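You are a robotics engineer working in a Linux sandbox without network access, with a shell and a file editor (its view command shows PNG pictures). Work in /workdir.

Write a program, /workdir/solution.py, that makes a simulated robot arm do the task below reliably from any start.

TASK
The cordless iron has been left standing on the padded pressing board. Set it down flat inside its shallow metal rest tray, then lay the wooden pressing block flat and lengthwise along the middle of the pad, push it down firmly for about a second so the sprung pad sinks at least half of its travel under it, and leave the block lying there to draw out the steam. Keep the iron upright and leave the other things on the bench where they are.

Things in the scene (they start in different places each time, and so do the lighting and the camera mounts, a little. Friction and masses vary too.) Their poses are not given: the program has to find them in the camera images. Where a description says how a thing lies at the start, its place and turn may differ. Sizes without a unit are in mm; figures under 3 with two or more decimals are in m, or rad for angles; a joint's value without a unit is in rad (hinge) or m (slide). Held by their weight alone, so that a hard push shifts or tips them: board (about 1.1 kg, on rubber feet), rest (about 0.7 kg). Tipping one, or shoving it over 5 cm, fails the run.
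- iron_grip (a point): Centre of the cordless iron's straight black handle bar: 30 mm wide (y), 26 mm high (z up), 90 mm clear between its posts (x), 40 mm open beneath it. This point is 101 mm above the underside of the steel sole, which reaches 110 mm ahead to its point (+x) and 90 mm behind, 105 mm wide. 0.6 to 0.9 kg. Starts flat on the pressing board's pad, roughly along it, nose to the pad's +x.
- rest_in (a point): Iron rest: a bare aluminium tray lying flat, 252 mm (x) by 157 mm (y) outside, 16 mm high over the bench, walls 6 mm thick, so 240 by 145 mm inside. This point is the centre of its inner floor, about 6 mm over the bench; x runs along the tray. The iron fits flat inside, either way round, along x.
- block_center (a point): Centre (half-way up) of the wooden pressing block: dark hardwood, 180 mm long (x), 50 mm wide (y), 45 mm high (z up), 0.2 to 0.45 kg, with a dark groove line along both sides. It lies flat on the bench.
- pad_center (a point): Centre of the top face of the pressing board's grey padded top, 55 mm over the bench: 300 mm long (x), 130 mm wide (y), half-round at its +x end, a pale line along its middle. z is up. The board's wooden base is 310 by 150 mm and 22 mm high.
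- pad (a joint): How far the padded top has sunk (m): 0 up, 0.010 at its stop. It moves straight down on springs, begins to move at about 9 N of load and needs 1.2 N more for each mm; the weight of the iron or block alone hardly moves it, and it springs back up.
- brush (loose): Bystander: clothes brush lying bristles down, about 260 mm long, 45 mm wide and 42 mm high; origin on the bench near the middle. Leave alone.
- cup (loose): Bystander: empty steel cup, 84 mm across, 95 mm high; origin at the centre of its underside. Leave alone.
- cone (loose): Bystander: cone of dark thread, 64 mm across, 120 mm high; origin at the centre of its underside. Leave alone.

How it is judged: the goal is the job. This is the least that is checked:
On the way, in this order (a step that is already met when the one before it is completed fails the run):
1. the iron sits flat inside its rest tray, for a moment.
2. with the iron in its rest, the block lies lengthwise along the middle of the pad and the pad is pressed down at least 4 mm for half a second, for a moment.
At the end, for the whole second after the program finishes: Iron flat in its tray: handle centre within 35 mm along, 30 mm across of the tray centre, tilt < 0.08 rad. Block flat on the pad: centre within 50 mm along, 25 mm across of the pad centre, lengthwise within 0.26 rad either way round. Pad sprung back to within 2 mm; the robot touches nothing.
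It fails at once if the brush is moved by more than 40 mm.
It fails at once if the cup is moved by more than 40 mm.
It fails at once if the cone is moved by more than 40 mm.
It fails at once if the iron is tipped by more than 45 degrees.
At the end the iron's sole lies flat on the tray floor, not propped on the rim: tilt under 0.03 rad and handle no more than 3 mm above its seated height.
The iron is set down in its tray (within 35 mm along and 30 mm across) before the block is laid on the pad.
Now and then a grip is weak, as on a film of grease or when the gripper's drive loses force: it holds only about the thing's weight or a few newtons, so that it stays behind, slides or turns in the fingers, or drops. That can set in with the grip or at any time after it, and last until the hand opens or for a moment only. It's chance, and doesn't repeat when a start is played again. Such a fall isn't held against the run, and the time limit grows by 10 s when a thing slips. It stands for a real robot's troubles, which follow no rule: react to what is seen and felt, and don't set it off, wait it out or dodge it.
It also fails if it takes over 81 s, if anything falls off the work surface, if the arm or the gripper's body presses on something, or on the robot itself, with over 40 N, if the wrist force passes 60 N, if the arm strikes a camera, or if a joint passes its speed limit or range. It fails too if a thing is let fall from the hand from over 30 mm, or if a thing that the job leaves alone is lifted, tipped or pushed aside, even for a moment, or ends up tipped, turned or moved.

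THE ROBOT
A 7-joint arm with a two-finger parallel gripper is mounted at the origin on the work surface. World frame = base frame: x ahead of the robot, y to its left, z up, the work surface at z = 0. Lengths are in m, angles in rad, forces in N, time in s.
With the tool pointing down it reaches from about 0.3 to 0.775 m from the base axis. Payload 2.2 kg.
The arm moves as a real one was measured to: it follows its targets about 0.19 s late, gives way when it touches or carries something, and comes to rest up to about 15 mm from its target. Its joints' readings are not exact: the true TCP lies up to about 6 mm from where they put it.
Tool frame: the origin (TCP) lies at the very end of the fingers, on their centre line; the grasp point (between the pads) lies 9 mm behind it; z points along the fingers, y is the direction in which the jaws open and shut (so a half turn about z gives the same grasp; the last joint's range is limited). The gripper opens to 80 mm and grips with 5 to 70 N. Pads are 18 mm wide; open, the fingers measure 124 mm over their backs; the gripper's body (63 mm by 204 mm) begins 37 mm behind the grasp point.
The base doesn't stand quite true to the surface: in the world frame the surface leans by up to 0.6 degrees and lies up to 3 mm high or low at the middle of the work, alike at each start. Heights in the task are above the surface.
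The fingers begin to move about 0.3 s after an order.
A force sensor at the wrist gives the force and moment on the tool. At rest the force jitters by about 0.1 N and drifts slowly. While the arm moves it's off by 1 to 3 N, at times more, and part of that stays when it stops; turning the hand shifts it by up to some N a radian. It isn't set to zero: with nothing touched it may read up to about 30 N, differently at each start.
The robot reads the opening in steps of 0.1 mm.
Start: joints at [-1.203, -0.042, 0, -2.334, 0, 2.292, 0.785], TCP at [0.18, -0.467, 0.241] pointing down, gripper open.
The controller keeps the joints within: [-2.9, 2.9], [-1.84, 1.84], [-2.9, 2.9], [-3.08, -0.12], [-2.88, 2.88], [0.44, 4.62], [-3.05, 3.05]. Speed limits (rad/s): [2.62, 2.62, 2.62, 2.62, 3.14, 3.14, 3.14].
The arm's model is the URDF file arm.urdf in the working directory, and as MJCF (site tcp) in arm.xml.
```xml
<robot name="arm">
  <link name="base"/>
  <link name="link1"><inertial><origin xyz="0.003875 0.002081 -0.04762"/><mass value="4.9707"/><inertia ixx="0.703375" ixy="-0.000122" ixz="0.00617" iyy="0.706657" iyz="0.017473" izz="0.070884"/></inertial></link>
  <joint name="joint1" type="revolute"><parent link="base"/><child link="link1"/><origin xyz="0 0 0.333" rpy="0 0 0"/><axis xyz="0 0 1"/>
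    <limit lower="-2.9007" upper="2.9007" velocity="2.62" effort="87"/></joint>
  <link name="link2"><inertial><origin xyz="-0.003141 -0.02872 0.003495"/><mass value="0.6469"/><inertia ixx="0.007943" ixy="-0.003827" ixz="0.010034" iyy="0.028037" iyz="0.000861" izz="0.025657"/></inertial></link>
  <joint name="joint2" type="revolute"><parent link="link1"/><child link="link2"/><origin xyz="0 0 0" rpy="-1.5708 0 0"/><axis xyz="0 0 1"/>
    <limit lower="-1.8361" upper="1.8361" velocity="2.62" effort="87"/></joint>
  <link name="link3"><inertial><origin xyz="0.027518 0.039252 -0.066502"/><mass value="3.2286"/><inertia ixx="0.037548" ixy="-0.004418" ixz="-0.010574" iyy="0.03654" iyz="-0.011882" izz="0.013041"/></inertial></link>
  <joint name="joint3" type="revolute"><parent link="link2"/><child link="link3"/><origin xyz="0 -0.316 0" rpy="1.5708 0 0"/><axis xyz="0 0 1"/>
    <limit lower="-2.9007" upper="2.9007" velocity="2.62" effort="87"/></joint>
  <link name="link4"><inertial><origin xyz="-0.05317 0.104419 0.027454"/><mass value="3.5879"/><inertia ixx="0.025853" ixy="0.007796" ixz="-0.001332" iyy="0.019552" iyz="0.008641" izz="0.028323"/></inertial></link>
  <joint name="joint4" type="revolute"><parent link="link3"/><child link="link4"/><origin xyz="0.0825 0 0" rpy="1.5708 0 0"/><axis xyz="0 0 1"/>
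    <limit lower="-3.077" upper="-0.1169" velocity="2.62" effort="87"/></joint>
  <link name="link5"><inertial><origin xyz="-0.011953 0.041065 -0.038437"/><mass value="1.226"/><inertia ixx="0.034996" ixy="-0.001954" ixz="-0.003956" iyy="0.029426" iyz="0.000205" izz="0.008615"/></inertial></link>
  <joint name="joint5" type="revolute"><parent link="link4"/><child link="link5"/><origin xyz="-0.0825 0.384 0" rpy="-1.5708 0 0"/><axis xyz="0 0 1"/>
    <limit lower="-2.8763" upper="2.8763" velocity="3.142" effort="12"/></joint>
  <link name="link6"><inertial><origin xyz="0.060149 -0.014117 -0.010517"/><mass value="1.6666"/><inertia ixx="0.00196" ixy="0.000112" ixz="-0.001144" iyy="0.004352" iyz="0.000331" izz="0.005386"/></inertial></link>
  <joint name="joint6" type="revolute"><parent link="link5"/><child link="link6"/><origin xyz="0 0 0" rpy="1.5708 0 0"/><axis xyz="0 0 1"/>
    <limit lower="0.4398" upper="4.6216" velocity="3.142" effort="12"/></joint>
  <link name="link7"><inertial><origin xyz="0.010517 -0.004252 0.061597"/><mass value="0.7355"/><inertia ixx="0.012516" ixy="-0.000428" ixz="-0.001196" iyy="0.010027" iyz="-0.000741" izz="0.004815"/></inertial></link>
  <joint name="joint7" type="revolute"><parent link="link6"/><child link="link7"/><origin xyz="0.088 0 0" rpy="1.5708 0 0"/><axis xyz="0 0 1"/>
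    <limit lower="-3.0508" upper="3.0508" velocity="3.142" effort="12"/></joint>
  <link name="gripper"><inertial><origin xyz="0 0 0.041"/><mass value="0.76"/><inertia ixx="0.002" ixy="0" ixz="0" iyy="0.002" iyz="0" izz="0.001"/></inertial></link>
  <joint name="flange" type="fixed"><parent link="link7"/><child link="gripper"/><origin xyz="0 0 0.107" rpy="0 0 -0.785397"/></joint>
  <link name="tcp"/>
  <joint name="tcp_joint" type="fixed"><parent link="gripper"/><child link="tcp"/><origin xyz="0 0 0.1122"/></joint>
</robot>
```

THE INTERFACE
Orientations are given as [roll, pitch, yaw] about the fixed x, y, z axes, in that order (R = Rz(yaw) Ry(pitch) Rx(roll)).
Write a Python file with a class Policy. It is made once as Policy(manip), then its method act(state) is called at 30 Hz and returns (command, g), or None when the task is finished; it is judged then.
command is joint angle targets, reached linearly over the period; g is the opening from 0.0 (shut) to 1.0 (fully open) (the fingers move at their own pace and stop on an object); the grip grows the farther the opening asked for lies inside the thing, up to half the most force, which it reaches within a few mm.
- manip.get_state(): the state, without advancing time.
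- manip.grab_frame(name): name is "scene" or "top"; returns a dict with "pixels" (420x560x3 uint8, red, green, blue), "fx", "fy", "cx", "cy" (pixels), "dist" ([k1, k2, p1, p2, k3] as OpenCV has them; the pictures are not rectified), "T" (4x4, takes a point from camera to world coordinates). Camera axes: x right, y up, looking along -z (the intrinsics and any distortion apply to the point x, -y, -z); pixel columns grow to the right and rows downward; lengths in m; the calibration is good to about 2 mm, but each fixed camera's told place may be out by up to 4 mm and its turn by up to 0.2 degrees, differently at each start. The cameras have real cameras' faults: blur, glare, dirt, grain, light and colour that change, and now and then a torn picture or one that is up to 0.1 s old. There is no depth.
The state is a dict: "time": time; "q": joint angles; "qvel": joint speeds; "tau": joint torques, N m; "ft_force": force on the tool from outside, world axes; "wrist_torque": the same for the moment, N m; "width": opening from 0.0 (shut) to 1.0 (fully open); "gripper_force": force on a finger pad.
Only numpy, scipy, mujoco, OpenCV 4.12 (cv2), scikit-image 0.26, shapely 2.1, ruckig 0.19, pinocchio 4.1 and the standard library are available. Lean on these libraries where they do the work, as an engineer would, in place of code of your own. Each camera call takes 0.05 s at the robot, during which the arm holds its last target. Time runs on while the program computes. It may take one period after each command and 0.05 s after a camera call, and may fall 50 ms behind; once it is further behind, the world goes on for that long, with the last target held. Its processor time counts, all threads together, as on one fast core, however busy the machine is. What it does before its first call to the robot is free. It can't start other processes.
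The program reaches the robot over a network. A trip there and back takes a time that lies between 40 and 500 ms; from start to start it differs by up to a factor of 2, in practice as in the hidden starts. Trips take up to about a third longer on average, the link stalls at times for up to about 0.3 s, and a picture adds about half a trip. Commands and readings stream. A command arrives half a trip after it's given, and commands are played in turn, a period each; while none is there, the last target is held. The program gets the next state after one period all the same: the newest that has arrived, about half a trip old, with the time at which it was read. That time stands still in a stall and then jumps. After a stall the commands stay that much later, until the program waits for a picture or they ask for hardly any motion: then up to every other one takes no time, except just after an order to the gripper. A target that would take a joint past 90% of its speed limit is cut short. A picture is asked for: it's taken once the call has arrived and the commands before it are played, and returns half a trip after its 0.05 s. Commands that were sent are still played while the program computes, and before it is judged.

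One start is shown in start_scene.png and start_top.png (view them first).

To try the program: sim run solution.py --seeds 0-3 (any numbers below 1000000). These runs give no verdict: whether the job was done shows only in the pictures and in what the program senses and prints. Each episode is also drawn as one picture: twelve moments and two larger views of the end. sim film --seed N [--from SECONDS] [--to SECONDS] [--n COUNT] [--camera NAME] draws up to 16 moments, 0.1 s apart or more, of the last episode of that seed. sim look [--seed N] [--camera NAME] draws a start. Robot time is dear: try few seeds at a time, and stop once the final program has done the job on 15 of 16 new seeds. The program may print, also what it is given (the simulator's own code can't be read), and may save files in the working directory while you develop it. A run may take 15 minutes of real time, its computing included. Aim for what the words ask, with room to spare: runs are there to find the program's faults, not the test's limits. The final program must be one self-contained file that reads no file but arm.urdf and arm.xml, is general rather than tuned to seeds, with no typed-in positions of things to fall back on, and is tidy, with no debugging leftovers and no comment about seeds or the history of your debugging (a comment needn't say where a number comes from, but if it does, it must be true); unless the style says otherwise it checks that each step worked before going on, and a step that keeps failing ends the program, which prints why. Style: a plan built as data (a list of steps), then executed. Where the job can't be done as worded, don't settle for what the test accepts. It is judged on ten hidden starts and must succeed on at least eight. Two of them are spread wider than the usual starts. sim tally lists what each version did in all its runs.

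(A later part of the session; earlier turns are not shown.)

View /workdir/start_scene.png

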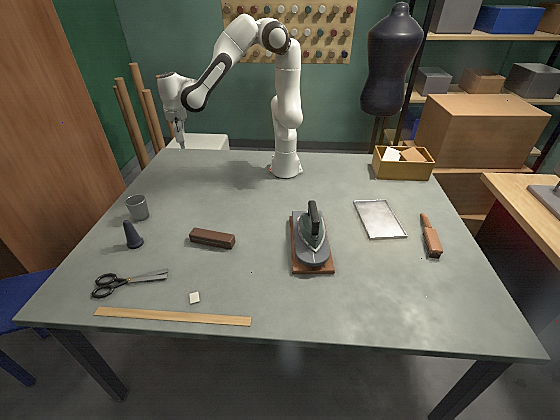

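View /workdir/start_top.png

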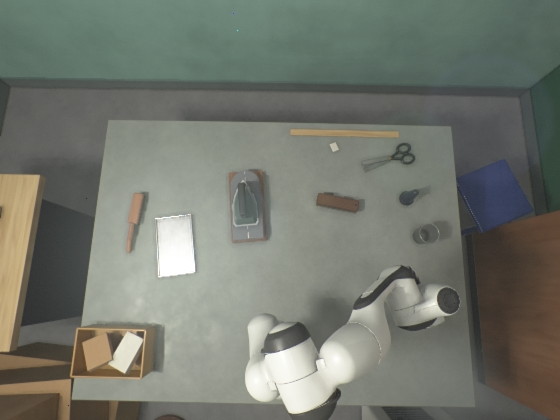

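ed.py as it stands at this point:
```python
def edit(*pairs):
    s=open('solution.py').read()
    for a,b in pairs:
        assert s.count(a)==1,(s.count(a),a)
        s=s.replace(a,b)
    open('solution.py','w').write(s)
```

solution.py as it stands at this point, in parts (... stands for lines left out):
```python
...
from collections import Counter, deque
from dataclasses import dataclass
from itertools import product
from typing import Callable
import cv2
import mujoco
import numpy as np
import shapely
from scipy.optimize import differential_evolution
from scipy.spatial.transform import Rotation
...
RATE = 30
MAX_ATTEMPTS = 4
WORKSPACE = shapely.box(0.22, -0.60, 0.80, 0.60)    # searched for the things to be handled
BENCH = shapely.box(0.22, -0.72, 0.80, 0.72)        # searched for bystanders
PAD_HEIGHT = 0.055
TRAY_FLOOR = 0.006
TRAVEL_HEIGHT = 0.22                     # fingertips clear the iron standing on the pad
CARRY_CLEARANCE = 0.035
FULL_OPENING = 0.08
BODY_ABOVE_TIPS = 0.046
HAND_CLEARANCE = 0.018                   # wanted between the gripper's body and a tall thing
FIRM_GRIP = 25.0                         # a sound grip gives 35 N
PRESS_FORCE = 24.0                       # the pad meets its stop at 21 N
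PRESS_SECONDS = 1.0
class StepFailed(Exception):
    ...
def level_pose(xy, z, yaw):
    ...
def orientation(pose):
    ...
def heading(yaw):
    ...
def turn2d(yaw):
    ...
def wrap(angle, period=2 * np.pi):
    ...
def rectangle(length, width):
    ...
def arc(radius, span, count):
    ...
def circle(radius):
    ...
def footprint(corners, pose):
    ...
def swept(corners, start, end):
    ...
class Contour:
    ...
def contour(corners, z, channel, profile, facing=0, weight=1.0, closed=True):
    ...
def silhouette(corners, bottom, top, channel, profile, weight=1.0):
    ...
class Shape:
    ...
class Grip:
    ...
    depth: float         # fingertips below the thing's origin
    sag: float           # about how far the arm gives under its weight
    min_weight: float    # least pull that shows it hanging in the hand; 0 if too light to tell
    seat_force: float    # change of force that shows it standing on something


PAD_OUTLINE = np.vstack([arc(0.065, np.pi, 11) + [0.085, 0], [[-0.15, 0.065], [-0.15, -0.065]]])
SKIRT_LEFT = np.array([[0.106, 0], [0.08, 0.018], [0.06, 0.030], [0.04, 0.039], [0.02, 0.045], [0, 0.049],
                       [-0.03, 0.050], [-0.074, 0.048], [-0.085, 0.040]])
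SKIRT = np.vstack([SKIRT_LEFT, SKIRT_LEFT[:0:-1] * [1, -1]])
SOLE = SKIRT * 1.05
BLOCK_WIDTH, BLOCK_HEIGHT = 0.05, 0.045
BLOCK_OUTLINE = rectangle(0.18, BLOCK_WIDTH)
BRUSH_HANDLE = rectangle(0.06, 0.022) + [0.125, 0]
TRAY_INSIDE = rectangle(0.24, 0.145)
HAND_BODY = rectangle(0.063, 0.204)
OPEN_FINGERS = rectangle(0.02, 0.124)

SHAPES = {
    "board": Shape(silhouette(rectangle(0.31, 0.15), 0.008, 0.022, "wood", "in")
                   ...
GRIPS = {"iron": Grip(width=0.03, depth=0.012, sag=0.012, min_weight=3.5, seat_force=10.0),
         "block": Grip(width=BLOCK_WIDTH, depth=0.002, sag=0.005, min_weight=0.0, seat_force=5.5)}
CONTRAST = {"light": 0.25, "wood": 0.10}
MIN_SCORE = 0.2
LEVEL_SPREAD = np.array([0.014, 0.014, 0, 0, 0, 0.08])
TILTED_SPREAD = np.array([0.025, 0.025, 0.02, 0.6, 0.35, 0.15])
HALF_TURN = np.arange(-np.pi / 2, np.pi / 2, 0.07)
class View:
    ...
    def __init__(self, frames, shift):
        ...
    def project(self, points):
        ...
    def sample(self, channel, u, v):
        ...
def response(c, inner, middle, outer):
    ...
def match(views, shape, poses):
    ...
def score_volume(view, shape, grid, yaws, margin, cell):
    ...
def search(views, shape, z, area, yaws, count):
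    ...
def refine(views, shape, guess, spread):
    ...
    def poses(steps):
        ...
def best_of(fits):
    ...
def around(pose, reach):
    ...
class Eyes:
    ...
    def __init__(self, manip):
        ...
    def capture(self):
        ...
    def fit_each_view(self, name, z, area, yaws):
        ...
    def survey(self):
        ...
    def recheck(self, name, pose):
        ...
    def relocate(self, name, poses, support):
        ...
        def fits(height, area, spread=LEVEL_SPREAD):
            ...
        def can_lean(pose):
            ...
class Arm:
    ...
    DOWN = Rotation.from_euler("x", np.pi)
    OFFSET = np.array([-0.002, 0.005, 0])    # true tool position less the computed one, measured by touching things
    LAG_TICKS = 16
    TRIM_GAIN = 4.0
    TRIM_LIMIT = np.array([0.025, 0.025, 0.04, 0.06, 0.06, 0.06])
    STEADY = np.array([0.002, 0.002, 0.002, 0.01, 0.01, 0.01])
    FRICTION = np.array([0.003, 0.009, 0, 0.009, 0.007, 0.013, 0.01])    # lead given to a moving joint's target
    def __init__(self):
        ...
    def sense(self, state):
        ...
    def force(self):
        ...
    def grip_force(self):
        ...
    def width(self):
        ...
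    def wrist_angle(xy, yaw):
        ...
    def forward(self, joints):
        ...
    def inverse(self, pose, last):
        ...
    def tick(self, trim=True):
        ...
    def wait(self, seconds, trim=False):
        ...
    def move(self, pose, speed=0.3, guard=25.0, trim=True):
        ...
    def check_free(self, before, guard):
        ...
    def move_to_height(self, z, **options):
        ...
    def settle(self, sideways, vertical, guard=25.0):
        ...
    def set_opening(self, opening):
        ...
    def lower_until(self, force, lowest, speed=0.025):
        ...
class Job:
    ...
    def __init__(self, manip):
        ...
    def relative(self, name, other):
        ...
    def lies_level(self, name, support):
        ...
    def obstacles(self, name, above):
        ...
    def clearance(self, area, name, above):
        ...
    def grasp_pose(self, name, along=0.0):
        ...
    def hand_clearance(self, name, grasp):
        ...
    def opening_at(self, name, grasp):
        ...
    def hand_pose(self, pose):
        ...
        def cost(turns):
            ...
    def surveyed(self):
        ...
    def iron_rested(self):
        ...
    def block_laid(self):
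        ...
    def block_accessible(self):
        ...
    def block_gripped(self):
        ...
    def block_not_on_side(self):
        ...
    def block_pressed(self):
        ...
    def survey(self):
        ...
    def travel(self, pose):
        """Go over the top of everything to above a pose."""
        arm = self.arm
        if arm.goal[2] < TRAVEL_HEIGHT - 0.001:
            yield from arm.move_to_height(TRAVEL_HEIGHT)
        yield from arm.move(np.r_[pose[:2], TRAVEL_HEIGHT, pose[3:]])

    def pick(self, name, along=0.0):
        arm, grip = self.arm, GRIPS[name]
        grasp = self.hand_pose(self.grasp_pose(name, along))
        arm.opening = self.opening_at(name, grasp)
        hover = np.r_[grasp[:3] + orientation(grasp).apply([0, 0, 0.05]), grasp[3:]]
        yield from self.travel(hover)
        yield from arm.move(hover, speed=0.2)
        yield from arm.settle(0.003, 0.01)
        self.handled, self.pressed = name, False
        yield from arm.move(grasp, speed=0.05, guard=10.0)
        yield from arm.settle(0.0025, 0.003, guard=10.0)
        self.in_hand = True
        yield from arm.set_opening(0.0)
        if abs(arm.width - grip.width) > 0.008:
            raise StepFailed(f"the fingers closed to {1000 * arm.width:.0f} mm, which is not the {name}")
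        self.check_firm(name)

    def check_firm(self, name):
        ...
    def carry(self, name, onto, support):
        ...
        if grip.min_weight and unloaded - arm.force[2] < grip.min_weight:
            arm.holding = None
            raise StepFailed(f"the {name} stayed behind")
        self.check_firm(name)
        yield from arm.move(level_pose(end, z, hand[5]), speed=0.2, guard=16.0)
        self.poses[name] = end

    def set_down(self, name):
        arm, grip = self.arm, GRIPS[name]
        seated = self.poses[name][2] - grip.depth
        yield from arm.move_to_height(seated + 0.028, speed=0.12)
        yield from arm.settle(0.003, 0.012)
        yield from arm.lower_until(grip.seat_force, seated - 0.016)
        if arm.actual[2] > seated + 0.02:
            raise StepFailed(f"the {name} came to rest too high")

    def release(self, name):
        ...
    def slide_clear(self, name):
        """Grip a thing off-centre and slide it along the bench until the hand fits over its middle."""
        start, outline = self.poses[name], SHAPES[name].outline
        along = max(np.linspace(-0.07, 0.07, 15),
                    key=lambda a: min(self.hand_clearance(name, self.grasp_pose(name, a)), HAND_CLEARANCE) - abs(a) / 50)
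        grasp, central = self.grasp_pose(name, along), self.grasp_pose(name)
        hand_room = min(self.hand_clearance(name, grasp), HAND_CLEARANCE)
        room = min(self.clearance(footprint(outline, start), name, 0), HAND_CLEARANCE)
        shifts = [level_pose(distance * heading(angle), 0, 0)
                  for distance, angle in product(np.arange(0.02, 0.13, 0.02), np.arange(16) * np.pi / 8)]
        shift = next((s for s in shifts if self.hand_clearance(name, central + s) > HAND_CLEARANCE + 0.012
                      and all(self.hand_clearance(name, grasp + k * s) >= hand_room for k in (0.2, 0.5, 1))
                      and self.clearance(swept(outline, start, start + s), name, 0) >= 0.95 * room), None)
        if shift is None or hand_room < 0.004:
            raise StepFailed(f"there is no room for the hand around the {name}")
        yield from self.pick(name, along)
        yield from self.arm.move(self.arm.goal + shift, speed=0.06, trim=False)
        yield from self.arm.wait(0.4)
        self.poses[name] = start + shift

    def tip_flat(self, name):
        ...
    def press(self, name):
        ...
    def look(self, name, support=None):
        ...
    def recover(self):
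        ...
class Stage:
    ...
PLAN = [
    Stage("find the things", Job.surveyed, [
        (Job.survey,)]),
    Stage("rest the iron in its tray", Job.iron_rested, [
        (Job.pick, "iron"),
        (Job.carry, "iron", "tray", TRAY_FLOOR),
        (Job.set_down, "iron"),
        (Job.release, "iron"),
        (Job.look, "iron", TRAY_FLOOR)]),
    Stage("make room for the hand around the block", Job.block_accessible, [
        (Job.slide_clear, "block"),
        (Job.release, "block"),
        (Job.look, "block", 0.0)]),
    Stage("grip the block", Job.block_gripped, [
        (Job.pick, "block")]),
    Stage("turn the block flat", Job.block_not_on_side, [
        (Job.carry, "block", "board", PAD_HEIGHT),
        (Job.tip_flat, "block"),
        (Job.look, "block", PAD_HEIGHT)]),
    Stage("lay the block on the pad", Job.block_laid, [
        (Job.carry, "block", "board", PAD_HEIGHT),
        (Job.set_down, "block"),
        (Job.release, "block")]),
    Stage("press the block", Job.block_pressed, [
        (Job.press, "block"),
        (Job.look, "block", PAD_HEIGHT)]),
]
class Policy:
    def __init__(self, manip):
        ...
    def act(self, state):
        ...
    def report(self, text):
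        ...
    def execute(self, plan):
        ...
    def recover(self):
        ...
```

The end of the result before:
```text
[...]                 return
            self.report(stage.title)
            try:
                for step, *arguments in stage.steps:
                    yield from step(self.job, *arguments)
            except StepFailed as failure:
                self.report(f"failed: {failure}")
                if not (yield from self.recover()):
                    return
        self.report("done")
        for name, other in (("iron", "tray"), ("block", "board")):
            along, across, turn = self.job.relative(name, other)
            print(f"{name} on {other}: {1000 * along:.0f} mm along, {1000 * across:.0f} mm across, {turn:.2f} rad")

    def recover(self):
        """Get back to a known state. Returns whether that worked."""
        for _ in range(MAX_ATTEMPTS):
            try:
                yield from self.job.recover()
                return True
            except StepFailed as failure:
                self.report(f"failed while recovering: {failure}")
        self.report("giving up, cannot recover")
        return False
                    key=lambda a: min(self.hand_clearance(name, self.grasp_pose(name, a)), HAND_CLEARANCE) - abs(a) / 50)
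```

```bash
cd /workdir; python3 - <<'E'
from ed import edit
edit(('''        along = max(np.linspace(-0.07, 0.07, 15),
                    key=lambda a: min(self.hand_clearance(name, self.grasp_pose(name, a)), HAND_CLEARANCE) - abs(a) / 50)
        grasp, central = self.grasp_pose(name, along), self.grasp_pose(name)
        hand_room = min(self.hand_clearance(name, grasp), HAND_CLEARANCE)
''','''        hand_rooms = {along: min(self.hand_clearance(name, self.grasp_pose(name, along)), HAND_CLEARANCE)
                      for along in sorted(np.linspace(-0.07, 0.07, 15), key=abs)}
        along, hand_room = max(hand_rooms.items(), key=lambda item: item[1])
        grasp, central = self.grasp_pose(name, along), self.grasp_pose(name)
'''),
('BRUSH_HANDLE = rectangle(0.06, 0.022) + [0.125, 0]','BRUSH_HANDLE = rectangle(0.06, 0.022) + [0.125, 0]    # wood running on past an end tells the brush from the block'),
('SKIRT_LEFT = ',"# The pale band around the iron's body, just inside the edge of its sole.\nSKIRT_LEFT = "),
('''    def pick(self, name, along=0.0):
''','''    def pick(self, name, along=0.0):
        """Grip a thing from above, at a distance along it from its origin."""
'''),
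('''    def set_down(self, name):
''','''    def set_down(self, name):
        """Lower the carried thing until its weight is felt to be taken."""
'''),
)
E
sed -n '1,/^# -* the job/p' solution.py | sed -n '1,50p;100,345p'; sim run solution.py --seeds 100-107
```

```text
"""Rest the iron in its tray, lay the pressing block on the pad, and press it.

Things are located by matching wire-frame models to both camera pictures. The job is the
list of stages in PLAN: each has a goal and the steps that reach it. The executor always works
on the first stage whose goal is unmet; after a failed step it backs off, looks again and retries.

A pose is (x, y, z, roll, pitch, yaw) in the world frame. Lengths are in m, forces in N.
"""
from collections import Counter, deque
from dataclasses import dataclass
from itertools import product
from typing import Callable

import cv2
import mujoco
import numpy as np
import shapely
from scipy.optimize import differential_evolution
from scipy.spatial.transform import Rotation

cv2.setNumThreads(1)

RATE = 30
MAX_ATTEMPTS = 4
WORKSPACE = shapely.box(0.22, -0.60, 0.80, 0.60)    # searched for the things to be handled
BENCH = shapely.box(0.22, -0.72, 0.80, 0.72)        # searched for bystanders
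PAD_HEIGHT = 0.055
TRAY_FLOOR = 0.006
TRAVEL_HEIGHT = 0.22                     # fingertips clear the iron standing on the pad
CARRY_CLEARANCE = 0.035
FULL_OPENING = 0.08
BODY_ABOVE_TIPS = 0.046
HAND_CLEARANCE = 0.018                   # wanted between the gripper's body and a tall thing
FIRM_GRIP = 25.0                         # a sound grip gives 35 N
PRESS_FORCE = 24.0                       # the pad meets its stop at 21 N
PRESS_SECONDS = 1.0


class StepFailed(Exception):
    """A step did not do what it was meant to."""


# ---------------------------------------------------------------- geometry

def level_pose(xy, z, yaw):
    return np.array([xy[0], xy[1], z, 0, 0, yaw])


def orientation(pose):
    return Rotation.from_euler("xyz", pose[..., 3:])
    """Sample a polygon whose corners are given counter-clockwise."""
    corners = np.asarray(corners, float)
    sides = list(zip(corners, np.roll(corners, -1, axis=0)))
    xy, normal = [], []
    for a, b in sides if closed else sides[:-1]:
        length = np.linalg.norm(b - a)
        count = max(1, round(length / 0.014))
        xy += [a + (b - a) * (i + 0.5) / count for i in range(count)]
        normal += [np.array([b[1] - a[1], a[0] - b[0]]) / length] * count
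    return Contour(np.array(xy), np.array(normal), z, channel, profile, facing, weight)


def silhouette(corners, bottom, top, channel, profile, weight=1.0):
    """A prism's outline: its bottom edge on the camera's side and its top edge on the far side."""
    return [contour(corners, z, channel, profile, facing, weight) for z, facing in ((bottom, 1), (top, -1))]


@dataclass
class Shape:
    """A thing's looks and bulk, relative to its origin."""
    contours: list
    outline: np.ndarray
    top: float
    base: float = 0.0    # height of the origin over the underside


@dataclass
class Grip:
    """How a thing is held."""
    width: float
    depth: float         # fingertips below the thing's origin
    sag: float           # about how far the arm gives under its weight
    min_weight: float    # least pull that shows it hanging in the hand; 0 if too light to tell
    seat_force: float    # change of force that shows it standing on something


PAD_OUTLINE = np.vstack([arc(0.065, np.pi, 11) + [0.085, 0], [[-0.15, 0.065], [-0.15, -0.065]]])
# The pale band around the iron's body, just inside the edge of its sole.
SKIRT_LEFT = np.array([[0.106, 0], [0.08, 0.018], [0.06, 0.030], [0.04, 0.039], [0.02, 0.045], [0, 0.049],
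                       [-0.03, 0.050], [-0.074, 0.048], [-0.085, 0.040]])
SKIRT = np.vstack([SKIRT_LEFT, SKIRT_LEFT[:0:-1] * [1, -1]])
SOLE = SKIRT * 1.05
BLOCK_WIDTH, BLOCK_HEIGHT = 0.05, 0.045
BLOCK_OUTLINE = rectangle(0.18, BLOCK_WIDTH)
BRUSH_HANDLE = rectangle(0.06, 0.022) + [0.125, 0]    # wood running on past an end tells the brush from the block
TRAY_INSIDE = rectangle(0.24, 0.145)
HAND_BODY = rectangle(0.063, 0.204)
OPEN_FINGERS = rectangle(0.02, 0.124)

SHAPES = {
    "board": Shape(silhouette(rectangle(0.31, 0.15), 0.008, 0.022, "wood", "in")
                   + [contour(PAD_OUTLINE, PAD_HEIGHT, "wood", "out", facing=-1, weight=0.5),
                      contour([[-0.14, 0], [0.14, 0]], PAD_HEIGHT, "light", "line", weight=1.5, closed=False)],
                   rectangle(0.31, 0.15), PAD_HEIGHT),
    "tray": Shape([contour(rectangle(0.246, 0.151), 0.016, "light", "edge"),
                   contour(rectangle(0.246, 0.151), 0.016, "light", "line", weight=0.4),
                   contour(rectangle(0.252, 0.157), 0.006, "light", "edge", facing=1, weight=0.7),
                   contour(TRAY_INSIDE, 0.010, "light", "edge", facing=-1, weight=0.7)],
                  rectangle(0.252, 0.157), 0.016),
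    "block": Shape(silhouette(BLOCK_OUTLINE, -0.0225, 0.0225, "wood", "in")
                   + silhouette(BLOCK_OUTLINE, -0.0225, 0.0225, "light", "out")
                   + [contour(end * BRUSH_HANDLE, 0.01, "wood", "in", weight=-1.0) for end in (1, -1)],
                   BLOCK_OUTLINE, 0.0225, base=0.0225),
    "iron": Shape([contour(SKIRT, -0.09, "light", "line", facing=1),
                   contour(SKIRT * [0.92, 0.9], -0.089, "light", "out", facing=1),
                   contour(SKIRT * [0.86, 0.78], -0.056, "light", "out", facing=-1)]
                  + silhouette(rectangle(0.132, 0.03), 0.002, 0.009, "light", "out", weight=1.3),
                  SOLE, 0.013, base=0.101),
    "cone": Shape([contour(circle(0.032), 0, "light", "out", facing=1), contour(circle(0.019), 0.06, "light", "out"),
                   contour(circle(0.012), 0.12, "light", "out", facing=-1)], circle(0.032), 0.12),
    "cup": Shape([contour(circle(0.041), 0.095, "light", "line"), contour(circle(0.041), 0.095, "light", "edge"),
                  contour(circle(0.038), 0, "light", "out", facing=1)], circle(0.042), 0.095),
}
GRIPS = {"iron": Grip(width=0.03, depth=0.012, sag=0.012, min_weight=3.5, seat_force=10.0),
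         "block": Grip(width=BLOCK_WIDTH, depth=0.002, sag=0.005, min_weight=0.0, seat_force=5.5)}


# ---------------------------------------------------------------- vision

CONTRAST = {"light": 0.25, "wood": 0.10}
MIN_SCORE = 0.2
LEVEL_SPREAD = np.array([0.014, 0.014, 0, 0, 0, 0.08])
TILTED_SPREAD = np.array([0.025, 0.025, 0.02, 0.6, 0.35, 0.15])
HALF_TURN = np.arange(-np.pi / 2, np.pi / 2, 0.07)


class View:
    """One camera's calibration with its de-noised lightness and wood-colour images."""

    def __init__(self, frames, shift):
        self.frame = frames[0]
        self.rotation = self.frame["T"][:3, :3] * [1, -1, -1]
        self.centre = self.frame["T"][:3, 3] + shift
        rgb = np.median([frame["pixels"] for frame in frames], axis=0).astype(np.float32)
        rgb = cv2.GaussianBlur(rgb, (0, 0), 0.6) + 15
        self.images = {"light": np.log(rgb.mean(axis=2)),
                       "wood": np.log(rgb[..., 0] / (0.7 * rgb[..., 1] + 0.3 * rgb[..., 2]))}

    def project(self, points):
        """Pixel columns and rows for an array of world points."""
        p = (points - self.centre) @ self.rotation
        x, y = p[..., 0] / p[..., 2], p[..., 1] / p[..., 2]
        f = self.frame
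        k1, k2, p1, p2, k3 = f["dist"]
        r2 = x * x + y * y
        radial = 1 + r2 * (k1 + r2 * (k2 + r2 * k3))
        u = x * radial + 2 * p1 * x * y + p2 * (r2 + 2 * x * x)
        v = y * radial + 2 * p2 * x * y + p1 * (r2 + 2 * y * y)
        return np.float32(f["fx"] * u + f["cx"]), np.float32(f["fy"] * v + f["cy"])

    def sample(self, channel, u, v):
        return cv2.remap(self.images[channel], u, v, cv2.INTER_LINEAR, borderMode=cv2.BORDER_REPLICATE)


def response(c, inner, middle, outer):
    """How well three samples across a contour fit its profile, from -1 to 1."""
    if c.profile == "line":
        change = 2 * middle - inner - outer - 0.5 * np.abs(inner - outer)
    elif c.profile == "edge":
        change = np.abs(inner - middle) + np.abs(middle - outer)
    else:
        change = inner - outer if c.profile == "in" else outer - inner
    return change / (CONTRAST[c.channel] + np.abs(change))


def match(views, shape, poses):
    """The mean contour response of a shape at each of the poses."""
    turn = orientation(poses).as_matrix().transpose(0, 2, 1)
    score = np.zeros(len(poses))
    for c in shape.contours:
        points = c.xy @ turn[:, :2] + c.z * turn[:, 2:] + poses[:, None, :3]
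        normals = c.normal @ turn[:, :2]
        ahead = points + 0.005 * (c.normal[:, ::-1] * [-1, 1]) @ turn[:, :2]
        reach = 1.5 if c.profile == "line" or c.channel == "wood" else 1.0
        for view in views:
            (u, u2), (v, v2) = view.project(np.stack([points, ahead]))
            scale = reach / (np.hypot(u2 - u, v2 - v) + 1e-6)
            du, dv = (v - v2) * scale, (u2 - u) * scale
            value = response(c, *(view.sample(c.channel, u + k * du, v + k * dv) for k in (-1, 0, 1)))
            if c.facing:
                value *= c.facing * np.sum((view.centre - points) * normals, axis=2) > 0
            score += c.weight * value.sum(axis=1)
    total = sum(c.weight * len(c.xy) / (2 if c.facing else 1) for c in shape.contours if c.weight > 0)
    return score / (total * len(views))


def score_volume(view, shape, grid, yaws, margin, cell):
    """Summed contour responses for each yaw and each place on a level grid, less its margin."""
    bins = 16
    rows, cols = np.array(grid.shape[:2]) - 2 * margin
    volume = np.zeros((len(yaws), rows, cols), np.float32)
    to_camera = np.float32(view.centre[:2] - grid[..., :2])
    for c in shape.contours:
        flat = view.sample(c.channel, *view.project(grid + [0, 0, c.z]))
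        maps = []
        for normal in np.float32(heading(np.arange(bins) * 2 * np.pi / bins).T):
            inner, outer = (cv2.warpAffine(flat, np.c_[np.eye(2), k * normal[::-1]], flat.shape[::-1],
                                           borderMode=cv2.BORDER_REPLICATE) for k in (1.3, -1.3))
            value = c.weight * response(c, inner, flat, outer)
            maps.append(value * (c.facing * (to_camera @ normal) > 0) if c.facing else value)
        angles = np.arctan2(c.normal[:, 1], c.normal[:, 0])
        for layer, yaw in zip(volume, yaws):
            cells = np.rint(c.xy @ turn2d(yaw).T / cell).astype(int) + margin
            for (i, j), b in zip(cells, np.rint((angles + yaw) * bins / (2 * np.pi)).astype(int) % bins):
                layer += maps[b][i:i + rows, j:j + cols]
    return volume


def search(views, shape, z, area, yaws, count):
    """The best few distinct level poses at height z with the origin inside an area."""
    cell, bounds = 0.005, area.bounds
    margin = int(max(np.linalg.norm(c.xy, axis=1).max() for c in shape.contours) / cell) + 2
    xs, ys = (np.arange(bounds[i] - margin * cell, bounds[i + 2] + (margin + 1) * cell, cell) for i in (0, 1))
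    grid = np.dstack(np.meshgrid(xs, ys, z, indexing="ij"))
    # Each camera may pick its best within one cell, as the two disagree by a few mm.
    scores = sum(np.array([cv2.dilate(layer, None) for layer in score_volume(view, shape, grid, yaws, margin, cell)])
                 for view in views)
    places = grid[margin:-margin, margin:-margin]
    best = np.where(shapely.contains_xy(area, places[..., 0], places[..., 1]), scores.max(axis=0), -np.inf)
    found = []
    for _ in range(count):
        i, j = np.unravel_index(best.argmax(), best.shape)
        found.append(level_pose(places[i, j], z, yaws[scores[:, i, j].argmax()]))
        best[max(i - 8, 0):i + 9, max(j - 8, 0):j + 9] = -np.inf
    return found


def refine(views, shape, guess, spread):
    """The best pose within spread of a guess, and its score."""
    free = np.flatnonzero(spread)

    def poses(steps):
        return guess + steps.reshape(len(free), -1).T @ np.eye(6)[free]

    result = differential_evolution(lambda steps: -match(views, shape, poses(steps)),
                                    [(-spread[i], spread[i]) for i in free], x0=np.zeros(len(free)), popsize=12,
                                    maxiter=len(free) ** 2 + 4, tol=0.004, seed=0, polish=False, vectorized=True,
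                                    updating="deferred")
    return poses(result.x)[0], -result.fun


def best_of(fits):
    return max(fits, key=lambda fit: fit[1], default=(None, -np.inf))


def around(pose, reach):
    return shapely.box(*(pose[:2] - reach), *(pose[:2] + reach))


class Eyes:
    """Both cameras, brought into agreement with each other by the first survey."""

    def __init__(self, manip):
        self.manip = manip
        self.shifts = {"top": np.zeros(3), "scene": np.zeros(3)}
        self.views = []
        self.first_scores = {}

    def capture(self):
        self.views = [View([self.manip.grab_frame(name) for _ in range(3)], shift)
                      for name, shift in self.shifts.items()]

    def fit_each_view(self, name, z, area, yaws):
        """A thing's pose as each camera sees it."""
        shape = SHAPES[name]
        options = []
        for guess in search(self.views, shape, z + shape.base, area, yaws, 2):
            poses, scores = zip(*(refine([view], shape, guess, LEVEL_SPREAD) for view in self.views))
            options.append((np.array(poses), np.mean(scores)))
        poses, score = best_of(options)
        if score < MIN_SCORE:
            raise StepFailed(f"the {name} is not to be seen")
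        return poses

    def survey(self):
        """The poses of everything, as it lies at the start."""
        self.capture()
        pairs = {"board": self.fit_each_view("board", 0, WORKSPACE, HALF_TURN)}
        board = pairs["board"][0]
        pairs["iron"] = self.fit_each_view("iron", PAD_HEIGHT, around(board, 0.1), board[5] + np.arange(-.6, .6, .05))
        taken = footprint(SHAPES["board"].outline, board).buffer(0.02)
        for name in ("tray", "block"):
            pairs[name] = self.fit_each_view(name, 0, WORKSPACE - taken, HALF_TURN)
            taken |= footprint(SHAPES[name].outline, pairs[name][0]).buffer(0.02)

        half_gap = np.median([pair[1, :3] - pair[0, :3] for pair in pairs.values()], axis=0) / 2
seed 100: ran (47.53 s, 1.4 s of it while the program computed)
  peaks (forces smoothed over 0.04 s; joint_speed as a share of its limit): {'wrist_N': 25.37, 'joint_speed': 0.45}
  printed:
      0.0 s  find the things
      0.0 s  rest the iron in its tray
     20.7 s  grip the block
     27.1 s  lay the block on the pad
     34.9 s  press the block
    pressed with 24 N; the pad sank 10 mm
     45.3 s  done
    iron on tray: -5 mm along, -2 mm across, -0.02 rad
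    block on board: 14 mm along, 1 mm across, 0.05 rad
seed 101: ran (49.32 s, 2.72 s of it while the program computed)
  peaks (forces smoothed over 0.04 s; joint_speed as a share of its limit): {'wrist_N': 24.26, 'joint_speed': 0.39}
  printed:
      0.0 s  find the things
      0.0 s  rest the iron in its tray
     20.0 s  grip the block
     28.4 s  lay the block on the pad
     36.7 s  press the block
    pressed with 23 N; the pad sank 10 mm
     47.0 s  done
    iron on tray: -8 mm along, 10 mm across, 0.24 rad
    block on board: 4 mm along, 1 mm across, 0.00 rad
seed 102: ran (46.92 s, 1.46 s of it while the program computed)
  peaks (forces smoothed over 0.04 s; joint_speed as a share of its limit): {'wrist_N': 25.51, 'joint_speed': 0.63}
  printed:
      0.0 s  find the things
      0.0 s  rest the iron in its tray
     19.7 s  grip the block
     27.1 s  lay the block on the pad
     35.0 s  press the block
    pressed with 24 N; the pad sank 10 mm
     44.6 s  done
    iron on tray: -12 mm along, -2 mm across, 0.01 rad
    block on board: 6 mm along, 2 mm across, -0.01 rad
seed 103: ran (65.02 s, 1.51 s of it while the program computed)
  peaks (forces smoothed over 0.04 s; joint_speed as a share of its limit): {'wrist_N': 24.84, 'joint_speed': 0.34}
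  printed:
      0.0 s  find the things
      0.0 s  rest the iron in its tray
     20.1 s  rest the iron in its tray
     37.0 s  grip the block
     45.1 s  lay the block on the pad
     52.9 s  press the block
    pressed with 23 N; the pad sank 10 mm
     62.8 s  done
    iron on tray: -8 mm along, -1 mm across, -0.01 rad
    block on board: 7 mm along, -2 mm across, 0.00 rad
seed 104: ran (48.76 s, 1.19 s of it while the program computed)
  peaks (forces smoothed over 0.04 s; joint_speed as a share of its limit): {'wrist_N': 24.99, 'joint_speed': 0.47}
  printed:
      0.0 s  find the things
      0.0 s  rest the iron in its tray
     20.0 s  grip the block
     27.6 s  lay the block on the pad
     36.7 s  press the block
    pressed with 23 N; the pad sank 10 mm
     46.5 s  done
    iron on tray: -3 mm along, 3 mm across, -0.00 rad
    block on board: 7 mm along, 4 mm across, 0.01 rad
seed 105: ran (61.18 s, 1.47 s of it while the program computed)
  peaks (forces smoothed over 0.04 s; joint_speed as a share of its limit): {'wrist_N': 25.1, 'joint_speed': 0.64}
  printed:
      0.0 s  find the things
      0.0 s  rest the iron in its tray
     20.3 s  make room for the hand around the block
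     34.2 s  grip the block
     41.5 s  lay the block on the pad
     49.2 s  press the block
    pressed with 23 N; the pad sank 10 mm
     59.1 s  done
    iron on tray: -11 mm along, -1 mm across, -0.00 rad
    block on board: 5 mm along, 1 mm across, -0.00 rad
seed 106: ran (47.02 s, 0.85 s of it while the program computed)
  peaks (forces smoothed over 0.04 s; joint_speed as a share of its limit): {'wrist_N': 25.52, 'joint_speed': 0.42}
  printed:
      0.0 s  find the things
      0.0 s  rest the iron in its tray
     20.2 s  grip the block
     27.0 s  lay the block on the pad
     34.8 s  press the block
    pressed with 24 N; the pad sank 10 mm
     44.8 s  done
    iron on tray: -5 mm along, -1 mm across, 0.00 rad
    block on board: 6 mm along, -5 mm across, 0.01 rad
seed 107: ran (47.33 s, 1.08 s of it while the program computed)
  peaks (forces smoothed over 0.04 s; joint_speed as a share of its limit): {'wrist_N': 24.59, 'joint_speed': 0.43}
  printed:
      0.0 s  find the things
      0.0 s  rest the iron in its tray
     20.3 s  grip the block
     27.9 s  lay the block on the pad
     35.3 s  press the block
    pressed with 23 N; the pad sank 10 mm
     45.2 s  done
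    iron on tray: -3 mm along, 1 mm across, -0.02 rad
    block on board: 22 mm along, -5 mm across, -0.01 rad
seed 100 drawn, picture: /workdir/pics/film_69_100.png
seed 101 drawn, picture: /workdir/pics/film_69_101.png
seed 102 drawn, picture: /workdir/pics/film_69_102.png
seed 103 drawn, picture: /workdir/pics/film_69_103.png
seed 104 drawn, picture: /workdir/pics/film_69_104.png
seed 105 drawn, picture: /workdir/pics/film_69_105.png
seed 106 drawn, picture: /workdir/pics/film_69_106.png
seed 107 drawn, picture: /workdir/pics/film_69_107.png
8 run
```

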